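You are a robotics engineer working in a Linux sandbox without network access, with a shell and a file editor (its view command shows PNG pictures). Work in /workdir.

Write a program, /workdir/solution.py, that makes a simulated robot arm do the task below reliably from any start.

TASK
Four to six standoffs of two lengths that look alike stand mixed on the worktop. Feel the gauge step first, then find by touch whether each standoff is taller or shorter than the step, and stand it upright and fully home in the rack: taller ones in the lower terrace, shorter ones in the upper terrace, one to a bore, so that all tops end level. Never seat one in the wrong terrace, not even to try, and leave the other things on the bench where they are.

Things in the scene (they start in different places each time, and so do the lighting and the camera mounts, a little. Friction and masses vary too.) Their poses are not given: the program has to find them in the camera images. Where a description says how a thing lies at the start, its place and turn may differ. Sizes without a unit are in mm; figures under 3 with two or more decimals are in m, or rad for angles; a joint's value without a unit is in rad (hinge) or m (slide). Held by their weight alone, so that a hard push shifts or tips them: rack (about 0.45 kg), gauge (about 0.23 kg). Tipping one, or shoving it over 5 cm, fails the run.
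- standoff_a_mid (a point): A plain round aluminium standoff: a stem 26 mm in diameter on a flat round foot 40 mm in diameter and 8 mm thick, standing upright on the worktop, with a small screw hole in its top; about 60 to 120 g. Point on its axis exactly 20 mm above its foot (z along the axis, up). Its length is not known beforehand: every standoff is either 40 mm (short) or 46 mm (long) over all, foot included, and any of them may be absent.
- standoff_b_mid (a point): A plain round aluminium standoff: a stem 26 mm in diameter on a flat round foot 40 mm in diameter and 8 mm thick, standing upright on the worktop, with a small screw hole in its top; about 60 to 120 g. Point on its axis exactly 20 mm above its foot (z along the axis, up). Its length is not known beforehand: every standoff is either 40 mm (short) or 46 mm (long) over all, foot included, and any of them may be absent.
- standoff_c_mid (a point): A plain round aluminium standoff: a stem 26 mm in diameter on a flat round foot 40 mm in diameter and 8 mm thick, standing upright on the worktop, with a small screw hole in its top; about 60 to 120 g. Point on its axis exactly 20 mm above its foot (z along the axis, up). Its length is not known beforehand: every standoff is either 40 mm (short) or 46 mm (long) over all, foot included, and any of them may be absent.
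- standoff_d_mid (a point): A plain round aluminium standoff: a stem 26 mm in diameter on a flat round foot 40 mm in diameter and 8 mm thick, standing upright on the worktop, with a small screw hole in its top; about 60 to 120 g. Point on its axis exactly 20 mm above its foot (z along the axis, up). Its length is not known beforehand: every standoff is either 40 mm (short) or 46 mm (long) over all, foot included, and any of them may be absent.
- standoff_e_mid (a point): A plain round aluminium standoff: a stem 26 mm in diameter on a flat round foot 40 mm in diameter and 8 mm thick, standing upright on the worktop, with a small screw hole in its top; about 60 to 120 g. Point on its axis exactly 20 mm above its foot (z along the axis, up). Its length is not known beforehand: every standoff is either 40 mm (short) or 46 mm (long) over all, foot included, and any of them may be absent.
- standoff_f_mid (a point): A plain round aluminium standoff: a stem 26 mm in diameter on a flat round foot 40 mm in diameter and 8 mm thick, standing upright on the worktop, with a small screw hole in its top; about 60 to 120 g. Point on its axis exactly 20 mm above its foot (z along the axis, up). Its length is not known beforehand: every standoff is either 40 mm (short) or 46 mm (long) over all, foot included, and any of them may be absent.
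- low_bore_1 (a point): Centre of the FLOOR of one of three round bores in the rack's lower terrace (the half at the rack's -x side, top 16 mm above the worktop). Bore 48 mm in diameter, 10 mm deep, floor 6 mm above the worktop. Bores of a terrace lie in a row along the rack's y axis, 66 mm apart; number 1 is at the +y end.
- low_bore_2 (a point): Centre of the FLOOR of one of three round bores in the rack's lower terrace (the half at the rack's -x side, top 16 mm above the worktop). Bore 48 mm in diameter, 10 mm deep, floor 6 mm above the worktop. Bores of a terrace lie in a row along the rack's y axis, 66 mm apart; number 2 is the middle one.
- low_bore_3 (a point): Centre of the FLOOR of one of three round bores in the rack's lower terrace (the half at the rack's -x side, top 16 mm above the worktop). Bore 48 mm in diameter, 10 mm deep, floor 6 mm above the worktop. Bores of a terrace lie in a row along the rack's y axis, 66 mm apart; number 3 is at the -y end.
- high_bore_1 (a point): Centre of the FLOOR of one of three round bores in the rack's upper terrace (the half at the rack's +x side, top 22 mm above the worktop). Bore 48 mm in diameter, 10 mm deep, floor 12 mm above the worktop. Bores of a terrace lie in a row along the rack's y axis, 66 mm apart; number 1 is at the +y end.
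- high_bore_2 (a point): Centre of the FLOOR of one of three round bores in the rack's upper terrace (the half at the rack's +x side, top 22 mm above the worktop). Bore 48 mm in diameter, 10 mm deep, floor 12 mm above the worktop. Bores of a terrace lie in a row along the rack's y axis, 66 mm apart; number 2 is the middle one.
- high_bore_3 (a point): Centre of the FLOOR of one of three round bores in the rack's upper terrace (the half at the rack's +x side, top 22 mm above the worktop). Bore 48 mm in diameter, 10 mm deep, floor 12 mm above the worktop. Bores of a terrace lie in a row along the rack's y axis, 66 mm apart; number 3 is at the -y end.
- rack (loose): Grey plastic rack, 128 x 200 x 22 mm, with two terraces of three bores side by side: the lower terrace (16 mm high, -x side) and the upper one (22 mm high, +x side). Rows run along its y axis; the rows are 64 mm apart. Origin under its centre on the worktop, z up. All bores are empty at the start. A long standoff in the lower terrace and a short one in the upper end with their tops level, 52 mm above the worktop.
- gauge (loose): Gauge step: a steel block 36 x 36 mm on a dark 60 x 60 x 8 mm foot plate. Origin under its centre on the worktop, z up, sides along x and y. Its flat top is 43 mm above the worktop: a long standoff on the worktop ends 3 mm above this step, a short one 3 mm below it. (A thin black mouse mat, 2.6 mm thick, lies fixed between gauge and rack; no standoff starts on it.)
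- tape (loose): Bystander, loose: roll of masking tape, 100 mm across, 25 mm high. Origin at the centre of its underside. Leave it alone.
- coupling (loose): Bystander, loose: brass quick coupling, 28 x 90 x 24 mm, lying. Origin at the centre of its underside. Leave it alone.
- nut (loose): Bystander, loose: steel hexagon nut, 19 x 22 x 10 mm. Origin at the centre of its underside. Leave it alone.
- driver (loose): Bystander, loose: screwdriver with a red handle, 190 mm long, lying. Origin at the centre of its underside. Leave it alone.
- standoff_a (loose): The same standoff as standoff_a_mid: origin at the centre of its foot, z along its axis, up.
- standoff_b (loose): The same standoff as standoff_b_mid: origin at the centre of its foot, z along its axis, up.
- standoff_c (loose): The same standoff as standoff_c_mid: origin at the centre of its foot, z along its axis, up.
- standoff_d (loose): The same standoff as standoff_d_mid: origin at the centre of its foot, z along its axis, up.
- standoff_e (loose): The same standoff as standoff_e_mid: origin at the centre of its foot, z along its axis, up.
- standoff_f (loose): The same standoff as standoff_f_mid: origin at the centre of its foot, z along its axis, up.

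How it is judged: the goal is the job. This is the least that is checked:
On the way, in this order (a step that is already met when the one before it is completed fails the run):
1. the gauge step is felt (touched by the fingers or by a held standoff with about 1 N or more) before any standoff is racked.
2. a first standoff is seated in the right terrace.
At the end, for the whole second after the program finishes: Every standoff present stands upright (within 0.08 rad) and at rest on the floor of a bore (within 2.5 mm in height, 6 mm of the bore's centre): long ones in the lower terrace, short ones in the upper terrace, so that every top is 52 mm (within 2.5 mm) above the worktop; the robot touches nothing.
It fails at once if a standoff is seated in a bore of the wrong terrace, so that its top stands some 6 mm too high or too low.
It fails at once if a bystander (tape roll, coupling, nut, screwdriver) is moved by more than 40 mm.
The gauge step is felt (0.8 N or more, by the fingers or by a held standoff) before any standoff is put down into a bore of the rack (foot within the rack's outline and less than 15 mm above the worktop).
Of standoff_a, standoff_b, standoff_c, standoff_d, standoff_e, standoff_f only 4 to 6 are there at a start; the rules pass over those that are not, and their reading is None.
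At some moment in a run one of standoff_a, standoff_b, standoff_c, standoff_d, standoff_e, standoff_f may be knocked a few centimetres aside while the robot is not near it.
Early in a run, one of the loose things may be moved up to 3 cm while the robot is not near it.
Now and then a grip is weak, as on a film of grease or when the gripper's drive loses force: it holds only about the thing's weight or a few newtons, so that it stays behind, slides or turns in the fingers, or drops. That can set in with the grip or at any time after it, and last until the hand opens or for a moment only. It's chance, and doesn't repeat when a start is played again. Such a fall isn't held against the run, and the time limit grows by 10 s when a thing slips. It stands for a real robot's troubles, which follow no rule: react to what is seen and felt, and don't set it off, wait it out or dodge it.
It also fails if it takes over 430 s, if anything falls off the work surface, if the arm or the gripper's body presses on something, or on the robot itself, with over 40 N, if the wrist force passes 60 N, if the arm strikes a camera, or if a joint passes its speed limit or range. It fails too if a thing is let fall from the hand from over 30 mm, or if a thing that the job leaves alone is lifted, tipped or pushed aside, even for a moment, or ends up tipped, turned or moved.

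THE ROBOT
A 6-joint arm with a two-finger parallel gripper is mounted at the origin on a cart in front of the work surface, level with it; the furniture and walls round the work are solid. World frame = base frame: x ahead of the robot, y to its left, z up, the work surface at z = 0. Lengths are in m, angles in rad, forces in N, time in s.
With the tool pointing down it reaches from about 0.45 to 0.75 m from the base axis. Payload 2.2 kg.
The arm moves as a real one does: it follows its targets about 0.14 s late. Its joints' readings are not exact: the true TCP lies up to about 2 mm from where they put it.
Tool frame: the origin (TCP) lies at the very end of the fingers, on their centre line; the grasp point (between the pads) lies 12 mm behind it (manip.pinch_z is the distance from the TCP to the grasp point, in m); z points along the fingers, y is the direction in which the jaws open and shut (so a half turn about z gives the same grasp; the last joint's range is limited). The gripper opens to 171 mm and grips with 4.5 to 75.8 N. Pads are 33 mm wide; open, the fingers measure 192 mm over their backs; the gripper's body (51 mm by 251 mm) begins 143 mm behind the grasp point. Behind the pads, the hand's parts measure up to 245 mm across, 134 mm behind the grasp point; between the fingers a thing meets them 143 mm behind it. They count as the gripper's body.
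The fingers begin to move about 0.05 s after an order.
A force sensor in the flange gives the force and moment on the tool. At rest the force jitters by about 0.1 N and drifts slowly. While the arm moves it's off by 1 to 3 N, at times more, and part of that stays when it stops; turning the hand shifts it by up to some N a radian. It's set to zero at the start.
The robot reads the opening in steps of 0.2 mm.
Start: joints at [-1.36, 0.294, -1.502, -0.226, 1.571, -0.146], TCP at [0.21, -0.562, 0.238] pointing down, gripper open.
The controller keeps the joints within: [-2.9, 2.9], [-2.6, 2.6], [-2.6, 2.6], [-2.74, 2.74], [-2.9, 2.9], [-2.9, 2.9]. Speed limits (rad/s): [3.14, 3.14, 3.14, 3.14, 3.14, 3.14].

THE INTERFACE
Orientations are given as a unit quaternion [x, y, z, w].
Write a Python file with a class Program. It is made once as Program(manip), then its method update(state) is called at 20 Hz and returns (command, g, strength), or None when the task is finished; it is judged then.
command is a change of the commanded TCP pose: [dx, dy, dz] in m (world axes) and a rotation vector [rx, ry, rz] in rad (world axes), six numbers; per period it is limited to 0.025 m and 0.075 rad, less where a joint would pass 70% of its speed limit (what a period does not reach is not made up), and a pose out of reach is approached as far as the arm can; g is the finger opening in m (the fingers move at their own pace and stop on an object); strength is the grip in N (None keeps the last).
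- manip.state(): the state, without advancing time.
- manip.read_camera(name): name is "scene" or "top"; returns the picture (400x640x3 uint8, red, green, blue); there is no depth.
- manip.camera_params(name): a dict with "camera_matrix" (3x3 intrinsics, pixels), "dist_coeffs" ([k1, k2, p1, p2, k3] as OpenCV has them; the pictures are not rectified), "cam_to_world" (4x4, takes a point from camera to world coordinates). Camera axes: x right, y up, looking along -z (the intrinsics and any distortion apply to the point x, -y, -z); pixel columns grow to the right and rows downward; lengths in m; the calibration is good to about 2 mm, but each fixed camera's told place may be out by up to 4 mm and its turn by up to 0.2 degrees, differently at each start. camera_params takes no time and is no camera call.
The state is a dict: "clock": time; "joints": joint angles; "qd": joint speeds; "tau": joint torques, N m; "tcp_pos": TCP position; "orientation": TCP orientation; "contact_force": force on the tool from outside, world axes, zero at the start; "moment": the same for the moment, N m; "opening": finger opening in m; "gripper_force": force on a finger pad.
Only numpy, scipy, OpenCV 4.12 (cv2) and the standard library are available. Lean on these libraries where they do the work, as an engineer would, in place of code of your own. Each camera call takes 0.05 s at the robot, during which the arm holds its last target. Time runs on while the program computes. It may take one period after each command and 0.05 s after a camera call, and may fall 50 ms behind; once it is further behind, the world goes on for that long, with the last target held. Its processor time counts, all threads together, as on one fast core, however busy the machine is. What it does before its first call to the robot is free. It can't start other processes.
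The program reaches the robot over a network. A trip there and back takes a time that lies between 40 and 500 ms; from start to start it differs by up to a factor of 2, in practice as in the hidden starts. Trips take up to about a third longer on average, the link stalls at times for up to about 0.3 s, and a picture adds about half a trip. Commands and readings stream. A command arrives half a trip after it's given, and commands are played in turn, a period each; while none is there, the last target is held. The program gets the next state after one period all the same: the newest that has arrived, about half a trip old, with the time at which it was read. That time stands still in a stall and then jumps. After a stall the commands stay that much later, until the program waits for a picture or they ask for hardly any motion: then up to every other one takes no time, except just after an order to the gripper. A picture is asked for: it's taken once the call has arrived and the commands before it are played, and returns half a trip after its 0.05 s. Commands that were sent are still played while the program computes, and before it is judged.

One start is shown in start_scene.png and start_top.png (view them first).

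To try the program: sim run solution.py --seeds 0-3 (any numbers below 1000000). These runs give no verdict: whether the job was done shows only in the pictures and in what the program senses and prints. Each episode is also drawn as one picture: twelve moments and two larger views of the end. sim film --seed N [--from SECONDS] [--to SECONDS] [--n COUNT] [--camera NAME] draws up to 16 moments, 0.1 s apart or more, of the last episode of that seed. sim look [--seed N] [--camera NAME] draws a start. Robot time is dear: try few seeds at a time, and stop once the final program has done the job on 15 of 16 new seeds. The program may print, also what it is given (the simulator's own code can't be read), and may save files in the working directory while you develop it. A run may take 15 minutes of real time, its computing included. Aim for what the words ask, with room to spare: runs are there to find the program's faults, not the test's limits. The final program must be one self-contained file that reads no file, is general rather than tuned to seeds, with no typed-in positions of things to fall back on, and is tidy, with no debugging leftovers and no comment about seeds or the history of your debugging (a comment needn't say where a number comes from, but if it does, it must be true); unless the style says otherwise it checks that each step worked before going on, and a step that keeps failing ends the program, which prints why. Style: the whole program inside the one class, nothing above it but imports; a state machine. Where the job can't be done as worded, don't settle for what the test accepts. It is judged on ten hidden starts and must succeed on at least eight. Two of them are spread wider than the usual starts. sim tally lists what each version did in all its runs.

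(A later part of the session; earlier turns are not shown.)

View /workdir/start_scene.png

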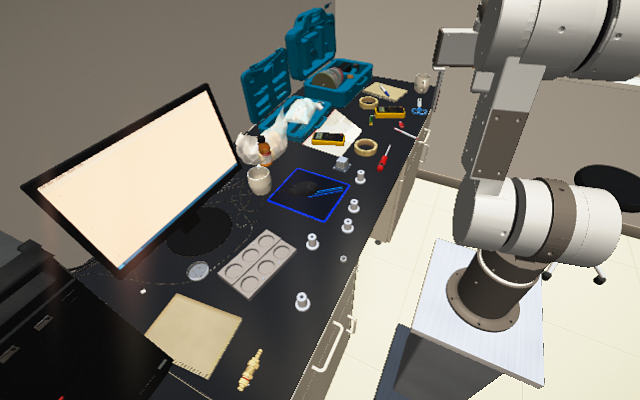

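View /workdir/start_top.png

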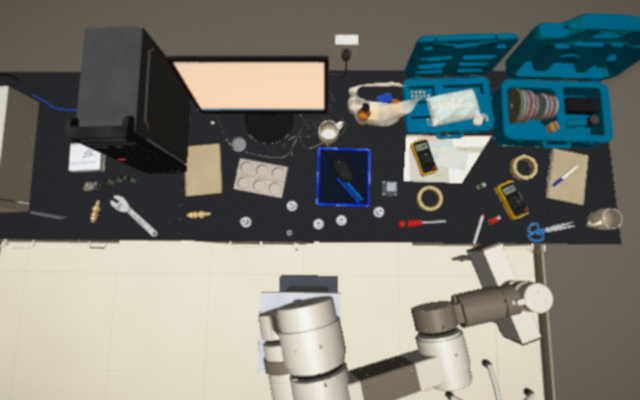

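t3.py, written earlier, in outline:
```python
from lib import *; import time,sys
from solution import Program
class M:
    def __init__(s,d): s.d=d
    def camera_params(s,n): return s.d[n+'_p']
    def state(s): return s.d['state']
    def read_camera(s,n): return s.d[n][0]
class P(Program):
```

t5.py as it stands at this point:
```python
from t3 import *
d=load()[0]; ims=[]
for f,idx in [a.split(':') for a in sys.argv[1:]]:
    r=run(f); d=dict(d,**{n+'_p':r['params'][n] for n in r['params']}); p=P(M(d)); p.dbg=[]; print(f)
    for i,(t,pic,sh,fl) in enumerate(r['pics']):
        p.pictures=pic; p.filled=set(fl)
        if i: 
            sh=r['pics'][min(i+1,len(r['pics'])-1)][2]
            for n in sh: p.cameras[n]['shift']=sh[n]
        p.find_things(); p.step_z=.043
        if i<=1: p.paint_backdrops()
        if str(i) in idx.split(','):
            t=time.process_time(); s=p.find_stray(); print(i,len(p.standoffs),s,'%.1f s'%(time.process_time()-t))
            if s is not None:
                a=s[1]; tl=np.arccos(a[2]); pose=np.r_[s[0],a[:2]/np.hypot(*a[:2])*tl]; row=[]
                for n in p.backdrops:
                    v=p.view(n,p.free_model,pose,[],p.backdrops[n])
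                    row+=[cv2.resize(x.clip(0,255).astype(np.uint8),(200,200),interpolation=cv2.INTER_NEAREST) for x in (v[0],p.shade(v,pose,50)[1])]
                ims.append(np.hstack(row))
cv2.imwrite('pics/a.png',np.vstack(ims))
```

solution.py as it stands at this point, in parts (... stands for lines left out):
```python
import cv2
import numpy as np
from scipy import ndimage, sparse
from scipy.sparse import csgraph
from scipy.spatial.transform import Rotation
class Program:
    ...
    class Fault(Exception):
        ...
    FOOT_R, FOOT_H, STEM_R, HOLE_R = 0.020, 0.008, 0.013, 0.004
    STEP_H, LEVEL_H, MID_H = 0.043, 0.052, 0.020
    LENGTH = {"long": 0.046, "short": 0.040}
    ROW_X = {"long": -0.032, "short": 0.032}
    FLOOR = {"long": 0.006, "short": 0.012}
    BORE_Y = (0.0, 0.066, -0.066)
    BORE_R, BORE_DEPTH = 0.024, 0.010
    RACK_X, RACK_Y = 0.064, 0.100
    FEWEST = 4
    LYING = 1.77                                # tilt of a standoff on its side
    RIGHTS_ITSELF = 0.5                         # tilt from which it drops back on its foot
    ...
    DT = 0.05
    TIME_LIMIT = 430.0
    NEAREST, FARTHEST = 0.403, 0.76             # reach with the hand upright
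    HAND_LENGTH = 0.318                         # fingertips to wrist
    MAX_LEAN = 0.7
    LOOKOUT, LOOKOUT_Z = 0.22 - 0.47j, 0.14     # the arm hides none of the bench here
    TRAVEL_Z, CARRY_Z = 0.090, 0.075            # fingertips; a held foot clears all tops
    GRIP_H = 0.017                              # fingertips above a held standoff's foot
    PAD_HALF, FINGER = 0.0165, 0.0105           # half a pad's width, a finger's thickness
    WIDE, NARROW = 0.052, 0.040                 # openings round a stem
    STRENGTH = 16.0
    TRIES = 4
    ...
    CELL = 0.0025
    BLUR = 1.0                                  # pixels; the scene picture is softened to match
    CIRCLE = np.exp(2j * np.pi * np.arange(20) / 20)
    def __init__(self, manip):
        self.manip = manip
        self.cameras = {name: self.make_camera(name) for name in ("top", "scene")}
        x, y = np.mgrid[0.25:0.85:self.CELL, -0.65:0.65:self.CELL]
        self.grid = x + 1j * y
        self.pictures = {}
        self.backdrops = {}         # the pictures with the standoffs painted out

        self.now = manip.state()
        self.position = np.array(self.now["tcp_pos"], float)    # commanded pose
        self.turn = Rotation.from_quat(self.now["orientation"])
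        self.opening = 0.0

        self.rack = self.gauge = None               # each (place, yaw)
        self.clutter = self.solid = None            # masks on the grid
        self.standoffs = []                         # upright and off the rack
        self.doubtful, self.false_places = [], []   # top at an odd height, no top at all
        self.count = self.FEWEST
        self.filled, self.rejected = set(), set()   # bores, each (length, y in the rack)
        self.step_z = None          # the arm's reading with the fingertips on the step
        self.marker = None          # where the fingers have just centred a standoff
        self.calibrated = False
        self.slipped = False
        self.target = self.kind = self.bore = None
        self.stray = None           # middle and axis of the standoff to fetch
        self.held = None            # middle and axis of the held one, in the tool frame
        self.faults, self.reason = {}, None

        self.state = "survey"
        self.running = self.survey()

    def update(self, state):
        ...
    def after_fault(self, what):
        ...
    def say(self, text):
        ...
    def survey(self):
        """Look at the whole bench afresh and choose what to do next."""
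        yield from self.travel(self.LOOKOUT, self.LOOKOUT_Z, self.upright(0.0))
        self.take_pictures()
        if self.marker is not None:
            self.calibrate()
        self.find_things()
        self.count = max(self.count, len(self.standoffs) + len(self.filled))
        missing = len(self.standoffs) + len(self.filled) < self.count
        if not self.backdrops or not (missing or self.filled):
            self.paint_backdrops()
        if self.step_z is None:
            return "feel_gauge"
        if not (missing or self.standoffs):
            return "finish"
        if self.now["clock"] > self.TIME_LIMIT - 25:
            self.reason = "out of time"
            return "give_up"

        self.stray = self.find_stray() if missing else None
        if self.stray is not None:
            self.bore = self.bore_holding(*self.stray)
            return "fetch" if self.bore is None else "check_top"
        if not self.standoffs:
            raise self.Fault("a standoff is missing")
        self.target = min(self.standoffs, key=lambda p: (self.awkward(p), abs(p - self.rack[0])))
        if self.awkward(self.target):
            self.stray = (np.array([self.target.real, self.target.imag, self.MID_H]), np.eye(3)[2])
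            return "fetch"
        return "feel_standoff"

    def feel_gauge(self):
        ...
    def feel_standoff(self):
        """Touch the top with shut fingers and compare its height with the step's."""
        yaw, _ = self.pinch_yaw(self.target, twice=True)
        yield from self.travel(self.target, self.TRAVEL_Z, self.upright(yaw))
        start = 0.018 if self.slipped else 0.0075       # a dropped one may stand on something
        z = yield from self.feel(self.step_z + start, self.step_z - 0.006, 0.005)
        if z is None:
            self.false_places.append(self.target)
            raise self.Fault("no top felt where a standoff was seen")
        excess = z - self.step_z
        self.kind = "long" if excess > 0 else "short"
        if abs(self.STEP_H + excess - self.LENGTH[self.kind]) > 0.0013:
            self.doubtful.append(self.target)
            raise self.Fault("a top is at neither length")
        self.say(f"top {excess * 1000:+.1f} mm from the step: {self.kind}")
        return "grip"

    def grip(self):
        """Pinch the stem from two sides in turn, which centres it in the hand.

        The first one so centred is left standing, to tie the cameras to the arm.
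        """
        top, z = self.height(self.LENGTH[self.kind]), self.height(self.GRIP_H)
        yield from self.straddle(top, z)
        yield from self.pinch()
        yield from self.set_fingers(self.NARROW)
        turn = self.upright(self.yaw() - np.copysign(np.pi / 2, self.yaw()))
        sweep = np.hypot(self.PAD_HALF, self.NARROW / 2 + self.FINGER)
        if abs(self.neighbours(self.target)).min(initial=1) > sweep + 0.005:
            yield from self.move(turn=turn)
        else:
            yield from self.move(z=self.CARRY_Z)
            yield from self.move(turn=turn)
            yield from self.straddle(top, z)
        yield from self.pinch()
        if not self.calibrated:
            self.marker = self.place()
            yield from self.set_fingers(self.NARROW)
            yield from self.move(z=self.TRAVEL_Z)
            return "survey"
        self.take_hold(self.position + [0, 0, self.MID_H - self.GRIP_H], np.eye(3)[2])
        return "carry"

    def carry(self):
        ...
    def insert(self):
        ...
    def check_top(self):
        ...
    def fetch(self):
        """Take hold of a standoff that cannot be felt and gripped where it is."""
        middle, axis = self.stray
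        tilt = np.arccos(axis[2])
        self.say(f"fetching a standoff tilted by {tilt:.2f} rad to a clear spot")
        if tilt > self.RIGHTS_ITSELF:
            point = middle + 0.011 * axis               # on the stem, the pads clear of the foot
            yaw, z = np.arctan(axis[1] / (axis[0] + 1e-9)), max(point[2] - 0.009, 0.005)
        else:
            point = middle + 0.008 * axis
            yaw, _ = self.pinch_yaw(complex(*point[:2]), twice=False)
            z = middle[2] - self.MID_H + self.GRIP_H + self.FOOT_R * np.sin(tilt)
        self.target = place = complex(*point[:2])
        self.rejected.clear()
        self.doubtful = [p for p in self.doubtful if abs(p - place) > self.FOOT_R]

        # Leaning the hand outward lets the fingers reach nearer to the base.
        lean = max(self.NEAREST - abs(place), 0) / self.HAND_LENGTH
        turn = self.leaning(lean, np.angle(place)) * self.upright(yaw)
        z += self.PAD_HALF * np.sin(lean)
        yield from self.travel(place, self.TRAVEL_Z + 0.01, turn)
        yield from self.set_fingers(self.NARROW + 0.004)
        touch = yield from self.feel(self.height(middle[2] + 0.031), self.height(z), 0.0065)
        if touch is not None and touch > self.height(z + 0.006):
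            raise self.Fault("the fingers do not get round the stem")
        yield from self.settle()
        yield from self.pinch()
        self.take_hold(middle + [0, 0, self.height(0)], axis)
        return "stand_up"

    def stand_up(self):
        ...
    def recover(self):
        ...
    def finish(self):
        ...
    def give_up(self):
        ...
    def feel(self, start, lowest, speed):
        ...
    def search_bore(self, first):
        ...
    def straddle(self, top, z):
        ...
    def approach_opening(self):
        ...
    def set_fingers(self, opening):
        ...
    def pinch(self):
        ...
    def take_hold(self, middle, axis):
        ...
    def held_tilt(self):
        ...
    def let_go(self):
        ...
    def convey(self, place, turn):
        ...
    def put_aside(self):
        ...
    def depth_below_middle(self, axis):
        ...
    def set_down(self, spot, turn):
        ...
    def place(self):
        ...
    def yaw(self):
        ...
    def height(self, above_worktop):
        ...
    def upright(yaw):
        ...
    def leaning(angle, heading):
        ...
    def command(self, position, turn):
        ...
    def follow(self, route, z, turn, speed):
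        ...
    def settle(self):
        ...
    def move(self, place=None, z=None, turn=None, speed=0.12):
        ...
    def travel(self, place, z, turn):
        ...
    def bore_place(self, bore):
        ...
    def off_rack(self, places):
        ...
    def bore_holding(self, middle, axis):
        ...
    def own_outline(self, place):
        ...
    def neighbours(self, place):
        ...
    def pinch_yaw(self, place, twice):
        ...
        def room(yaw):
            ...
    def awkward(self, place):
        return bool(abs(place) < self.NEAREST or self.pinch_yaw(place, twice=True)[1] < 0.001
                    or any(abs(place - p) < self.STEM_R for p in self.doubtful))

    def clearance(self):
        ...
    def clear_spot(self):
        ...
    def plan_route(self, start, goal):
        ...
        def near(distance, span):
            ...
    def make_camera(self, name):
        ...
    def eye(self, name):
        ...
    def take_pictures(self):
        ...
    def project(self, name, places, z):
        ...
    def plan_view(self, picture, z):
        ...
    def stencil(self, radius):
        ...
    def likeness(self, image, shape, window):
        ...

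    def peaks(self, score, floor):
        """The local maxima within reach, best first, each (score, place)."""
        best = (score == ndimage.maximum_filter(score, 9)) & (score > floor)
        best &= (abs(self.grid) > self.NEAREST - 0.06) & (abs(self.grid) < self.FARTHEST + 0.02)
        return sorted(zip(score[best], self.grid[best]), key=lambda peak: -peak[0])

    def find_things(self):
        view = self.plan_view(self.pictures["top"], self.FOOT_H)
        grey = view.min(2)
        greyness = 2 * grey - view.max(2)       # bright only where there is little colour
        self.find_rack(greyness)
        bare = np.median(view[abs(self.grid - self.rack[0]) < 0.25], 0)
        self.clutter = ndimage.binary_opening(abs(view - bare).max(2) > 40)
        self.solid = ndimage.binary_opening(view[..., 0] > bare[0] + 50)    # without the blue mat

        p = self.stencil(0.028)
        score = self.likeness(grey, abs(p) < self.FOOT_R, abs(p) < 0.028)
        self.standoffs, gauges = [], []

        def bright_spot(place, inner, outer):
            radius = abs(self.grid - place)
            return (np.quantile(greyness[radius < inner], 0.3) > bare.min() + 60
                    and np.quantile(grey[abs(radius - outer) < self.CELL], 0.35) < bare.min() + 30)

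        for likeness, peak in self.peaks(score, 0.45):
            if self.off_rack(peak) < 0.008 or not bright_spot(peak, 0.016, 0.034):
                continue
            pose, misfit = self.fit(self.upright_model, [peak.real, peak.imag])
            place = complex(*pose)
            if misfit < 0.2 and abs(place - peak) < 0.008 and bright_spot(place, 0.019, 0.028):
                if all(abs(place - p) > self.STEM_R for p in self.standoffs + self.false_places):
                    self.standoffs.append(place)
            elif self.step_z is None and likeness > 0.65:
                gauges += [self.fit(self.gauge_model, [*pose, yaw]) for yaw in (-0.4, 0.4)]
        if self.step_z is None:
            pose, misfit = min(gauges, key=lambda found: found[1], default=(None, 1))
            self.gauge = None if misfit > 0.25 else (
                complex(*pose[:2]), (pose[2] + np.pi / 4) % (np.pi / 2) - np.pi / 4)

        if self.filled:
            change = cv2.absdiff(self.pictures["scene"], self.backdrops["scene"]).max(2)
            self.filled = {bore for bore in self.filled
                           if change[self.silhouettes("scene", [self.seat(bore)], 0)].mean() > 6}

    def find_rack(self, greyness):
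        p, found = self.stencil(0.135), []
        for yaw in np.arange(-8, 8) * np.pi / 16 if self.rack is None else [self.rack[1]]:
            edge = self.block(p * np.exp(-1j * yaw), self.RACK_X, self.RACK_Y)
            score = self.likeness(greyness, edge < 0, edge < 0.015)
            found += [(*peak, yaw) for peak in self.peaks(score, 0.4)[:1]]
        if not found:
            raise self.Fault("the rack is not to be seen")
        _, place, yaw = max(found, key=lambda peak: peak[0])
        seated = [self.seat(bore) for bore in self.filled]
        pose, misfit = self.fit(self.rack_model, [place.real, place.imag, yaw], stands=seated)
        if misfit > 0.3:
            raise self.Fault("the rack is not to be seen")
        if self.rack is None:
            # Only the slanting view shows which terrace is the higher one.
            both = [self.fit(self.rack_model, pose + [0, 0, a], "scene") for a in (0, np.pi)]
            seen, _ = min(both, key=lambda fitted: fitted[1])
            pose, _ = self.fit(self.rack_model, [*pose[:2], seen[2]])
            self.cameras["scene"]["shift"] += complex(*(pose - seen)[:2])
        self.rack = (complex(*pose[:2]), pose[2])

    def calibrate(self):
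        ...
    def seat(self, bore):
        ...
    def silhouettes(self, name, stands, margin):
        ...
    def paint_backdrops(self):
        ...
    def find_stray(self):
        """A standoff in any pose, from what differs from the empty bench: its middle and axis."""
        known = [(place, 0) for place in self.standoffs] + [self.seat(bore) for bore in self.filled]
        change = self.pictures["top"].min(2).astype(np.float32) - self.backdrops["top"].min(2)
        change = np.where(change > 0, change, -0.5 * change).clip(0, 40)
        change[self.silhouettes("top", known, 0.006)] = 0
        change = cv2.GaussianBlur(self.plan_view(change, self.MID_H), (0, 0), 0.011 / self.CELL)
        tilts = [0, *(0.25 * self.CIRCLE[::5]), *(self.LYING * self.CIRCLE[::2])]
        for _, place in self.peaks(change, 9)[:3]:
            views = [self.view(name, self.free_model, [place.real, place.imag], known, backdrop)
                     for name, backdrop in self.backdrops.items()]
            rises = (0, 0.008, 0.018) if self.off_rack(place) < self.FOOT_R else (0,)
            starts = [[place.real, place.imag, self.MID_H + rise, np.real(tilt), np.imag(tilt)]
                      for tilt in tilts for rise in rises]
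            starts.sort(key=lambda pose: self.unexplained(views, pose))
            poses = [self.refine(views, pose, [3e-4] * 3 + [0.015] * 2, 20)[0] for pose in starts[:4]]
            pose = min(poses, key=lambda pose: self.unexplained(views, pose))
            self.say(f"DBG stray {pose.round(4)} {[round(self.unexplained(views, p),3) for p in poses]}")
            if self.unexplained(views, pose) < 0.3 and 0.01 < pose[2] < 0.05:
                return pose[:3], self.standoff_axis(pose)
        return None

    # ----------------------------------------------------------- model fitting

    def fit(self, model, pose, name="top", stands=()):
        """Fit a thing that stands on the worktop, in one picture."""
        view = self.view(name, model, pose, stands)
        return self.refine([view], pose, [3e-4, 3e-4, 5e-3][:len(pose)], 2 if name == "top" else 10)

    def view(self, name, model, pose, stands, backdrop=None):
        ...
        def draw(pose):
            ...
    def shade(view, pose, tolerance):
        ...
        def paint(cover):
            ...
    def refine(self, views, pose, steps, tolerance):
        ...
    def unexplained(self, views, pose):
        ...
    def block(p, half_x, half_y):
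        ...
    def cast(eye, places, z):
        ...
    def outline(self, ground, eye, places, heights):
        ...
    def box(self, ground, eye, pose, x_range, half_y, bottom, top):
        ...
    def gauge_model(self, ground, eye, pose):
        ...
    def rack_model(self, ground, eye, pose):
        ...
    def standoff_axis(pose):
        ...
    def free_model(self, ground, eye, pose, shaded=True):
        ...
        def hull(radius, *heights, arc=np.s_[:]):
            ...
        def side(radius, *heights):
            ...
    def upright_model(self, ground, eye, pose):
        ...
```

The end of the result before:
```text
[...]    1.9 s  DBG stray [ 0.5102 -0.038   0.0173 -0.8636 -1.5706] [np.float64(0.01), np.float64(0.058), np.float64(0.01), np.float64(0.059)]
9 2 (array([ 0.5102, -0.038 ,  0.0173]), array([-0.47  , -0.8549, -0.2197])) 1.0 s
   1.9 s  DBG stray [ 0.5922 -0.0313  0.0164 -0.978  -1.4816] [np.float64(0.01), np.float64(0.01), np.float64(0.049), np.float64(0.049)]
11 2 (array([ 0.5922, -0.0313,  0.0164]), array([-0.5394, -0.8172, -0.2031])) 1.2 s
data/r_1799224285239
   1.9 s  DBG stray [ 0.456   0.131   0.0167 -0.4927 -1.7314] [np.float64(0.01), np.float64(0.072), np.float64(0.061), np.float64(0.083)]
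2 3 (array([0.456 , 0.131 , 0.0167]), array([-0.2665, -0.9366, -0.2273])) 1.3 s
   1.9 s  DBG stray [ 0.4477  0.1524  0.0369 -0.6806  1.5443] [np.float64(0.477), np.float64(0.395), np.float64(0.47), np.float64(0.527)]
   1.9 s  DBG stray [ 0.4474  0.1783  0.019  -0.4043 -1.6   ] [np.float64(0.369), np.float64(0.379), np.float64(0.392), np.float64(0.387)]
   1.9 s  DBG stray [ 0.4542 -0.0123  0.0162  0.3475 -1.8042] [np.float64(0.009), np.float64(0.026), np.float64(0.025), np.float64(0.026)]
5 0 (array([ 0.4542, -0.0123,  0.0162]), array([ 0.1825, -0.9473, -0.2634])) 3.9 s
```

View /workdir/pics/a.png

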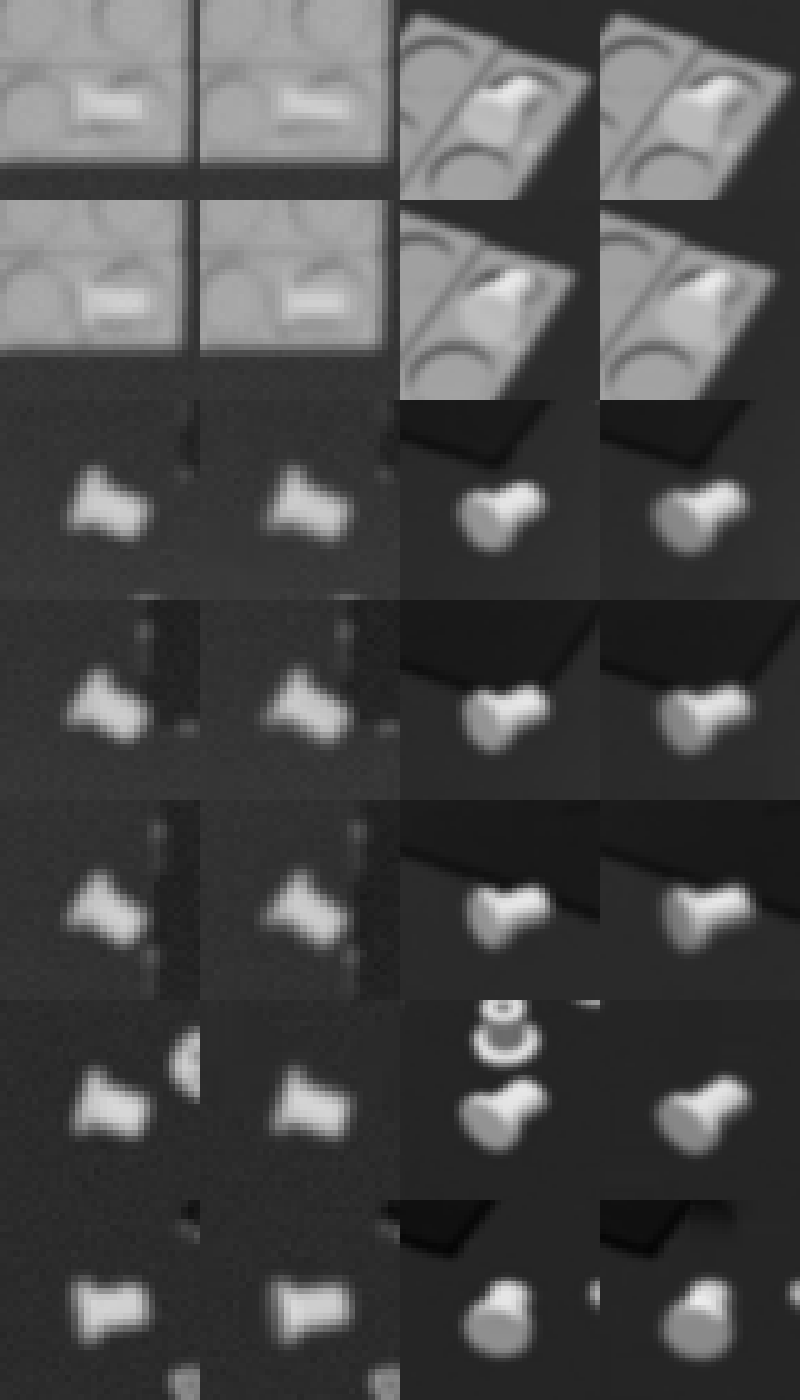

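```bash
cd /workdir; python3 - <<'E'
s=open('solution.py').read()
def rep(a,b):
    global s
    assert s.count(a)==1,(s.count(a),a); s=s.replace(a,b)
a=s.index('    def find_things(self)'); b=s.index('    def find_rack(self')
s=s[:a]+'''    def find_things(self):
        view = self.plan_view(self.pictures["top"], self.FOOT_H)
        greyness = 2 * view.min(2) - view.max(2)        # bright only where there is little colour
        self.find_rack(greyness)
        bare = np.median(view[abs(self.grid - self.rack[0]) < 0.25], 0)
        self.bare = bare.min()
        self.clutter = ndimage.binary_opening(abs(view - bare).max(2) > 40)
        self.solid = ndimage.binary_opening(view[..., 0] > bare[0] + 50)    # without the blue mat
        self.find_standoffs_and_gauge(greyness)
        if self.filled:
            change = cv2.absdiff(self.pictures["scene"], self.backdrops["scene"]).max(2)
            self.filled = {bore for bore in self.filled
                           if change[self.silhouettes("scene", [self.seat(bore)], 0)].mean() > 6}

    def find_standoffs_and_gauge(self, greyness):
        """Both are small bright spots; the gauge is the one that its own model suits better."""
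        def bright_spot(place, inner, outer):
            radius = abs(self.grid - place)
            return (np.quantile(greyness[radius < inner], 0.3) > self.bare + 60
                    and np.quantile(greyness[abs(radius - outer) < self.CELL], 0.3) < self.bare + 30)

        p = self.stencil(0.028)
        score = self.likeness(np.maximum(greyness, self.bare), abs(p) < self.FOOT_R, abs(p) < 0.028)
        places, gauges = [], []
        for likeness, peak in self.peaks(score, 0.45):
            if self.off_rack(peak) < 0.008 or not bright_spot(peak, 0.016, 0.034):
                continue
            others = [(place, 0) for place in places if abs(place - peak) > 0.035]
            pose, misfit = self.fit(self.upright_model, [peak.real, peak.imag], stands=others)
            place = complex(*pose)
            if abs(place - peak) > 0.008:
                continue
            if misfit < 0.2 and bright_spot(place, 0.019, 0.028):
                if all(abs(place - other) > self.FOOT_R for other in places):
                    places.append(place)
            if misfit > 0.13 and likeness > 0.6:
                for yaw in (-0.4, 0.4):
                    block, block_misfit = self.fit(self.gauge_model, [*pose, yaw], stands=others)
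                    if block_misfit < min(misfit - 0.03, 0.25) and abs(complex(*block[:2]) - place) < 0.015:
                        gauges.append((misfit - block_misfit + likeness, complex(*block[:2]), block[2]))
        if gauges:
            _, place, yaw = max(gauges, key=lambda gauge: gauge[0])
            self.gauge = (place, (yaw + np.pi / 4) % (np.pi / 2) - np.pi / 4)
            places = [other for other in places if abs(other - place) > self.FOOT_R]
        self.standoffs = [place for place in places
                          if all(abs(place - other) > self.STEM_R for other in self.false_places)]

'''+s[b:]
a=s.index('        for _, place in self.peaks(change, 9)[:3]:'); b=s.index('    # ----------------------------------------------------------- model fitting')
s=s[:a]+'''        found = [self.fit_stray(place, known) for _, place in self.peaks(change, 9)[:3]]
        unexplained, pose = min(found, key=lambda stray: stray[0], default=(1, None))
        return (pose[:3], self.standoff_axis(pose)) if unexplained < 0.25 else None

    def fit_stray(self, place, known):
        """Fit a standoff near a place in both pictures, starting from many poses."""
        views = [self.view(name, self.free_model, [place.real, place.imag], known, backdrop)
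                 for name, backdrop in self.backdrops.items()]

        def unexplained(pose):
            return self.unexplained(views, pose)

        def best_from(starts):
            return min((self.refine(views, pose, [3e-4] * 3 + [0.015] * 2, 20)[0] for pose in starts),
                       key=unexplained)

        tilts = np.r_[0, 0.25 * self.CIRCLE[::5], self.LYING * self.CIRCLE[::2]]
        rises = (0, 0.008, 0.018) if self.off_rack(place) < self.FOOT_R else (0,)
        starts = [[place.real, place.imag, self.MID_H + rise, tilt.real, tilt.imag]
                  for tilt in tilts for rise in rises]
        pose = best_from(sorted(starts, key=unexplained)[:4])
        pose = best_from(pose + [0, 0, rise, 0, 0] for rise in (-0.005, 0, 0.005))
        image, _, _, draw = views[0]
        body = image[draw(pose)[..., -1] < 0.3]
        plausible = 0.01 < pose[2] < 0.05 and body.size and np.median(body) > self.bare + 60
        return unexplained(pose) if plausible else 1, pose

'''+s[b:]
rep('''        tilts = [0, *(0.25 * self.CIRCLE[::5]), *(self.LYING * self.CIRCLE[::2])]
''','')
rep('''        self.clutter = self.solid = None            # masks on the grid
''','''        self.bare = None                            # the worktop's brightness
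        self.clutter = self.solid = None            # masks on the grid
''')
rep('''        self.doubtful, self.false_places = [], []   # top at an odd height, no top at all
''','''        self.false_places = []                      # where one was seen but not felt
        self.doubtful = None                        # the middle of one with its top at an odd height
''')
rep('''            self.doubtful.append(self.target)
''','''            self.doubtful = np.array([self.target.real, self.target.imag, self.MID_H + excess])
''')
rep('''        self.doubtful = [p for p in self.doubtful if abs(p - place) > self.FOOT_R]
''','')
rep('''        return bool(abs(place) < self.NEAREST or self.pinch_yaw(place, twice=True)[1] < 0.001
                    or any(abs(place - p) < self.STEM_R for p in self.doubtful))
''','''        return abs(place) < self.NEAREST or self.pinch_yaw(place, twice=True)[1] < 0.001
''')
rep('''        self.target = min(self.standoffs, key''','''        middle, self.doubtful = self.doubtful, None
        if middle is not None and any(abs(p - complex(*middle[:2])) < 0.005 for p in self.standoffs):
            self.stray = (middle, self.UP)
            return "fetch"
        self.target = min(self.standoffs, key''')
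s=s.replace('np.eye(3)[2]','self.UP').replace('''    CIRCLE = ''','''    UP = np.array([0.0, 0.0, 1.0])
    CIRCLE = ''')
rep('''        if touch is not None and touch > self.height(z + 0.006):''','''        if touch is not None and touch > self.height(point[2] + 0.004):''')
open('solution.py','w').write(s)
E
cat > t6.py <<'E'
from t3 import *
from scipy import ndimage
from multiprocessing import Pool
D=load()
def one(i):
    d=D[i]; rng=np.random.default_rng(i); out=[]
    p=P(M(d)); p.dbg=[]; p.take_pictures(); p.find_things(); base=p.pictures['top'].copy(); S=list(p.standoffs); G=p.gauge; solid=p.solid.copy()
    print(i,len(S),np.round(G,3),' '.join('%s:%.3f'%(r[0],r[2]) for r in p.dbg))
    n=0
    while n<14:
        k=rng.integers(len(S)); c=S[k]; dist=ndimage.distance_transform_edt(~(solid&~p.own_outline(c)),p.CELL)
        u=np.exp(2j*np.pi*rng.random()); q=None
        for t in np.arange(0,.12,.001):
            j=abs(p.grid-(c+u*t)).argmin()
            if dist.ravel()[j]<.0185: q=c+u*t; break
        if q is None or q.real<.368: continue
        n+=1
        m=p.silhouettes('top',[(c,0)],.009); clean=cv2.inpaint(base,m.astype(np.uint8),2,cv2.INPAINT_NS)
        layer=(base.astype(np.float32)-clean).clip(0); sh=p.project('top',np.array(q),.008)-p.project('top',np.array(c),.008)
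        layer=cv2.warpAffine(layer,np.float32([[1,0,sh[0]],[0,1,sh[1]]]),(640,400),flags=cv2.INTER_CUBIC)
        al=(layer.min(2,keepdims=True)/layer.min(2).max()*1.15).clip(0,1); bg=np.median(clean[m],0)
        p.pictures['top']=(clean+layer-al*(clean-bg)).clip(0,255).astype(np.uint8); p.gauge=None; p.dbg=[]
        p.find_things(); want=S[:k]+[q]+S[k+1:]
        err=max(min([abs(a-b) for b in p.standoffs]+[1]) for a in want)
        ok=len(p.standoffs)==len(S) and err<.003 and p.gauge and abs(p.gauge[0]-G[0])<.004
        if not ok:
            print('  BAD',i,np.round(q,3),len(p.standoffs),len(S),round(err,4),p.gauge and round(abs(p.gauge[0]-G[0]),4),[(r[0],r[1][:2].round(3).tolist(),round(float(r[2]),2)) for r in p.dbg if abs(complex(*r[1][:2])-q)<.06])
            out.append(cv2.resize(cv2.getRectSubPix(p.pictures['top'],(40,40),tuple(map(float,p.project('top',np.array(q),.008)))),(200,200)))
        p.pictures['top']=base
    return out
ims=sum(Pool(4).map(one,range(12)),[]); print(len(ims),'bad of',12*14)
if ims:
    ims+=[ims[0]*0]*(-len(ims)%6); cv2.imwrite('pics/a.png',np.vstack([np.hstack(ims[i:i+6]) for i in range(0,len(ims),6)])[...,::-1])
E
OMP_NUM_THREADS=1 OPENBLAS_NUM_THREADS=1 python3 t6.py; cp pics/a.png pics/b.png; python3 t5.py data/r_1799223805476.pkl:3,4,7
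```

View /workdir/pics/b.png

```text
2 5 [0.567-0.34j 0.18 +0.j  ] ract:0.082 racs:0.070 racs:0.217 ract:0.082 uprt:0.082 uprt:0.079 uprt:0.079 uprt:0.080 uprt:0.330 gaut:0.120 gaut:0.116 uprt:0.071 uprt:0.667 gaut:0.381 gaut:0.358 uprt:0.766 uprt:0.741 uprt:0.530 uprt:0.304
  BAD 2 (0.524+0.351j) 4 5 0.2321 0.0 [('uprt', [0.524, 0.351], 0.23), ('gaut', [0.524, 0.347], 0.34), ('gaut', [0.525, 0.345], 0.36)]
  BAD 2 (0.551+0.069j) 4 5 0.1802 0.0 [('uprt', [0.551, 0.07], 0.24), ('gaut', [0.548, 0.094], 0.63), ('gaut', [0.544, 0.096], 0.64)]
  BAD 2 (0.529-0.347j) 4 5 0.2495 0.0006 [('uprt', [0.53, -0.345], 0.29), ('gaut', [0.552, -0.342], 0.57), ('gaut', [0.534, -0.341], 0.41), ('uprt', [0.572, -0.345], 0.43), ('gaut', [0.566, -0.34], 0.34), ('gaut', [0.567, -0.339], 0.21)]
  BAD 2 (0.537+0.281j) 4 5 0.1874 0.0 [('uprt', [0.537, 0.28], 0.23), ('gaut', [0.551, 0.272], 0.84), ('gaut', [0.552, 0.265], 0.64)]
  BAD 2 (0.532+0.253j) 4 5 0.1665 0.0 [('uprt', [0.532, 0.254], 0.27), ('gaut', [0.533, 0.247], 0.61), ('gaut', [0.544, 0.241], 0.61)]
  BAD 2 (0.368+0.38j) 4 5 0.2222 0.0 [('uprt', [0.368, 0.379], 0.2), ('gaut', [0.371, 0.363], 0.67), ('gaut', [0.354, 0.38], 0.79)]
7 5 [0.535-0.391j 0.266+0.j   ] ract:0.062 racs:0.053 racs:0.203 ract:0.061 uprt:0.095 uprt:0.082 uprt:0.065 uprt:0.090 uprt:0.100 uprt:0.272 gaut:0.112 gaut:0.111 uprt:0.727 uprt:0.751 uprt:0.579 uprt:0.378 uprt:0.179
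  BAD 7 (0.369+0.381j) 4 5 0.2147 0.0 [('uprt', [0.368, 0.378], 0.25), ('gaut', [0.371, 0.364], 0.64), ('gaut', [0.364, 0.369], 0.54)]
  BAD 7 (0.527-0.039j) 4 5 0.1102 0.0 [('uprt', [0.528, -0.039], 0.2), ('gaut', [0.526, -0.039], 0.31), ('gaut', [0.534, -0.034], 0.56)]
9 4 [0.547-0.387j 0.365+0.j   ] ract:0.071 racs:0.063 racs:0.177 ract:0.072 uprt:0.094 uprt:0.094 uprt:0.085 uprt:0.092 uprt:0.251 gaut:0.180 gaut:0.103 uprt:0.697 uprt:0.296 uprt:0.748 uprt:0.737
  BAD 9 (0.524+0.17j) 3 4 0.1054 0.0 [('uprt', [0.524, 0.17], 0.2), ('gaut', [0.523, 0.166], 0.46), ('gaut', [0.541, 0.154], 0.66)]
  BAD 9 (0.546+0.037j) 3 4 0.0694 0.0 [('uprt', [0.547, 0.038], 0.2), ('gaut', [0.543, 0.035], 0.18), ('gaut', [0.553, 0.041], 0.39)]
  BAD 9 (0.522+0.186j) 3 4 0.1205 0.0 [('uprt', [0.523, 0.186], 0.29), ('gaut', [0.522, 0.183], 0.53), ('gaut', [0.545, 0.166], 0.38)]
  BAD 9 (0.547+0.039j) 3 4 0.1004 0.0 [('uprt', [0.548, 0.039], 0.21), ('gaut', [0.545, 0.037], 0.2), ('gaut', [0.557, 0.044], 0.47)]
  BAD 9 (0.537+0.103j) 3 4 0.0969 0.0 [('uprt', [0.537, 0.104], 0.25), ('gaut', [0.535, 0.1], 0.49), ('gaut', [0.551, 0.097], 0.84)]
  BAD 9 (0.368+0.01j) 3 4 0.1324 0.0 [('uprt', [0.367, 0.01], 0.2), ('gaut', [0.363, 0.008], 0.36), ('gaut', [0.365, 0.009], 0.38)]
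3 6 [0.526-0.356j 0.285+0.j   ] ract:0.104 racs:0.074 racs:0.179 ract:0.104 uprt:0.082 uprt:0.084 uprt:0.096 uprt:0.071 uprt:0.103 uprt:0.275 gaut:0.090 gaut:0.089 uprt:0.113 uprt:0.643 gaut:0.416 gaut:0.360 uprt:0.766 uprt:0.760 uprt:0.498
  BAD 3 (0.373-0.143j) 5 6 0.1268 0.0 [('uprt', [0.373, -0.143], 0.21), ('gaut', [0.369, -0.141], 0.57), ('gaut', [0.368, -0.14], 0.63)]
6 4 [ 0.564-0.369j -0.101+0.j   ] ract:0.074 racs:0.073 racs:0.174 ract:0.074 uprt:0.069 uprt:0.067 uprt:0.077 uprt:0.257 gaut:0.100 gaut:0.100 uprt:0.072 uprt:0.687 uprt:0.609 uprt:0.723 uprt:0.382
  BAD 6 (0.521+0.374j) 3 4 0.354 0.0 [('uprt', [0.522, 0.374], 0.27), ('gaut', [0.524, 0.371], 0.53), ('gaut', [0.523, 0.369], 0.48)]
  BAD 6 (0.519+0.4j) 3 4 0.3784 0.0 [('uprt', [0.52, 0.4], 0.25), ('gaut', [0.521, 0.394], 0.46), ('gaut', [0.521, 0.394], 0.53)]
  BAD 6 (0.517+0.425j) 3 4 0.4029 0.0 [('uprt', [0.517, 0.424], 0.27), ('gaut', [0.517, 0.421], 0.58), ('gaut', [0.521, 0.419], 0.59)]
  BAD 6 (0.423+0.398j) 3 4 0.3694 0.0 [('uprt', [0.422, 0.398], 0.24), ('gaut', [0.417, 0.394], 0.29), ('gaut', [0.419, 0.392], 0.25)]
  BAD 6 (0.527+0.333j) 3 4 0.3148 0.0 [('uprt', [0.528, 0.333], 0.21), ('gaut', [0.526, 0.329], 0.2), ('gaut', [0.527, 0.329], 0.2)]
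8 5 [0.56 -0.337j 0.295+0.j   ] ract:0.078 racs:0.074 racs:0.249 ract:0.078 uprt:0.123 uprt:0.097 uprt:0.109 uprt:0.089 uprt:0.267 gaut:0.103 gaut:0.103 uprt:0.095 uprt:0.648 uprt:0.797 uprt:0.575 uprt:0.324 uprt:0.571
1 4 [0.519-0.36j 0.01 +0.j  ] ract:0.063 racs:0.053 racs:0.181 ract:0.063 uprt:0.072 uprt:0.072 uprt:0.081 uprt:0.242 gaut:0.115 gaut:0.114 uprt:0.109 uprt:0.675 uprt:0.784 uprt:0.542 uprt:0.421 uprt:0.398 uprt:0.243
  BAD 1 (0.571+0.196j) 3 4 0.2883 0.0 [('uprt', [0.571, 0.196], 0.22), ('gaut', [0.564, 0.183], 0.68), ('gaut', [0.563, 0.182], 0.76)]
  BAD 1 (0.488+0.027j) 3 4 0.2101 0.0 [('uprt', [0.49, 0.028], 0.27), ('gaut', [0.486, 0.025], 0.41), ('gaut', [0.488, 0.026], 0.56)]
  BAD 1 (0.558+0.314j) 3 4 0.3886 0.0 [('uprt', [0.557, 0.314], 0.21), ('gaut', [0.555, 0.312], 0.21), ('gaut', [0.554, 0.31], 0.21)]
  BAD 1 (0.602+0.201j) 3 4 0.3095 0.0 [('uprt', [0.602, 0.2], 0.2), ('gaut', [0.589, 0.19], 0.52), ('gaut', [0.597, 0.191], 0.59)]
4 6 [0.561-0.364j 0.151+0.j   ] ract:0.065 racs:0.061 racs:0.206 ract:0.065 uprt:0.083 uprt:0.093 uprt:0.082 uprt:0.095 uprt:0.092 uprt:0.279 gaut:0.094 gaut:0.095 uprt:0.102 uprt:0.681 gaut:0.420 gaut:0.339 uprt:0.650 uprt:0.788 uprt:0.407 uprt:0.292 uprt:0.128
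  BAD 4 (0.522+0.037j) 5 6 0.1894 0.0 [('uprt', [0.523, 0.037], 0.32), ('gaut', [0.526, 0.033], 0.58), ('gaut', [0.548, 0.041], 0.7)]
  BAD 4 (0.565+0.312j) 5 6 0.2192 0.0 [('uprt', [0.565, 0.312], 0.22), ('gaut', [0.562, 0.31], 0.21), ('gaut', [0.561, 0.31], 0.19)]
11 6 [0.519-0.382j 0.338+0.j   ] ract:0.070 racs:0.090 racs:0.206 ract:0.070 uprt:0.097 uprt:0.083 uprt:0.086 uprt:0.100 uprt:0.095 uprt:0.323 gaut:0.118 gaut:0.111 uprt:0.112 uprt:0.696 uprt:0.794 uprt:0.644
  BAD 11 (0.509+0.11j) 5 6 0.11 0.0 [('uprt', [0.51, 0.11], 0.27), ('gaut', [0.507, 0.106], 0.49), ('gaut', [0.51, 0.107], 0.55)]
  BAD 11 (0.54+0.314j) 5 6 0.2253 0.0 [('uprt', [0.539, 0.313], 0.23), ('gaut', [0.538, 0.311], 0.21), ('gaut', [0.538, 0.31], 0.18)]
  BAD 11 (0.507+0.027j) 5 6 0.101 0.0 [('uprt', [0.509, 0.027], 0.41), ('gaut', [0.506, 0.024], 0.54), ('gaut', [0.507, 0.025], 0.58)]
  BAD 11 (0.522-0.33j) 5 6 0.1813 0.0005 [('uprt', [0.524, -0.388], 0.32), ('gaut', [0.518, -0.379], 0.49), ('gaut', [0.519, -0.382], 0.16), ('uprt', [0.522, -0.331], 0.22), ('gaut', [0.517, -0.328], 0.21), ('gaut', [0.519, -0.329], 0.24)]
0 6 [0.461-0.32j 0.335+0.j  ] ract:0.066 racs:0.065 racs:0.174 ract:0.064 uprt:0.087 uprt:0.092 uprt:0.104 uprt:0.094 uprt:0.080 uprt:0.278 gaut:0.116 gaut:0.101 uprt:0.086 uprt:0.662 uprt:0.710 gaut:0.432 gaut:0.338 uprt:0.810 uprt:0.626
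  BAD 0 (0.441+0.131j) 5 6 0.1806 0.0 [('uprt', [0.443, 0.131], 0.22), ('gaut', [0.439, 0.128], 0.42), ('gaut', [0.443, 0.127], 0.58)]
  BAD 0 (0.442+0.222j) 5 6 0.0918 0.0 [('uprt', [0.443, 0.222], 0.25), ('gaut', [0.44, 0.216], 0.43), ('gaut', [0.444, 0.216], 0.46)]
5 6 [ 0.54 -0.353j -0.277+0.j   ] ract:0.077 racs:0.079 racs:0.243 ract:0.077 uprt:0.076 uprt:0.089 uprt:0.083 uprt:0.076 uprt:0.102 uprt:0.089 uprt:0.251 gaut:0.102 gaut:0.106 uprt:0.637 uprt:0.769 uprt:0.621 uprt:0.385 uprt:0.356 uprt:0.206
  BAD 5 (0.558+0.006j) 5 6 0.1219 0.0 [('uprt', [0.558, 0.007], 0.23), ('gaut', [0.554, 0.007], 0.45), ('gaut', [0.552, 0.007], 0.41)]
  BAD 5 (0.524+0.205j) 5 6 0.1285 0.0 [('uprt', [0.526, 0.205], 0.26), ('gaut', [0.525, 0.2], 0.6), ('gaut', [0.54, 0.182], 0.41)]
10 5 [0.537-0.36j 0.223+0.j  ] ract:0.075 racs:0.062 racs:0.214 ract:0.075 uprt:0.071 uprt:0.081 uprt:0.072 uprt:0.083 uprt:0.091 uprt:0.295 gaut:0.106 gaut:0.106 uprt:0.593 gaut:0.401 gaut:0.370 uprt:0.579 uprt:0.750 uprt:0.371 uprt:0.536 uprt:0.588
  BAD 10 (0.523+0.176j) 4 5 0.105 0.0 [('uprt', [0.524, 0.176], 0.29), ('gaut', [0.522, 0.171], 0.52), ('gaut', [0.524, 0.17], 0.5)]
  BAD 10 (0.507+0.079j) 4 5 0.1262 0.0 [('uprt', [0.508, 0.079], 0.27), ('gaut', [0.504, 0.075], 0.44), ('gaut', [0.506, 0.076], 0.5)]
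  BAD 10 (0.369-0.321j) 4 5 0.1001 0.0 [('uprt', [0.368, -0.321], 0.23), ('gaut', [0.365, -0.316], 0.58), ('gaut', [0.365, -0.31], 0.72)]
37 bad of 168
data/r_1799223805476.pkl
3 3 (array([0.5583, 0.123 , 0.0193]), array([-0.0221, -0.9272, -0.374 ])) 2.6 s
4 3 (array([0.5475, 0.122 , 0.0289]), array([ 0.0806, -0.9352, -0.3448])) 1.9 s
7 2 (array([ 0.4801, -0.0144,  0.0165]), array([-0.3348, -0.9121, -0.2367])) 1.9 s
```

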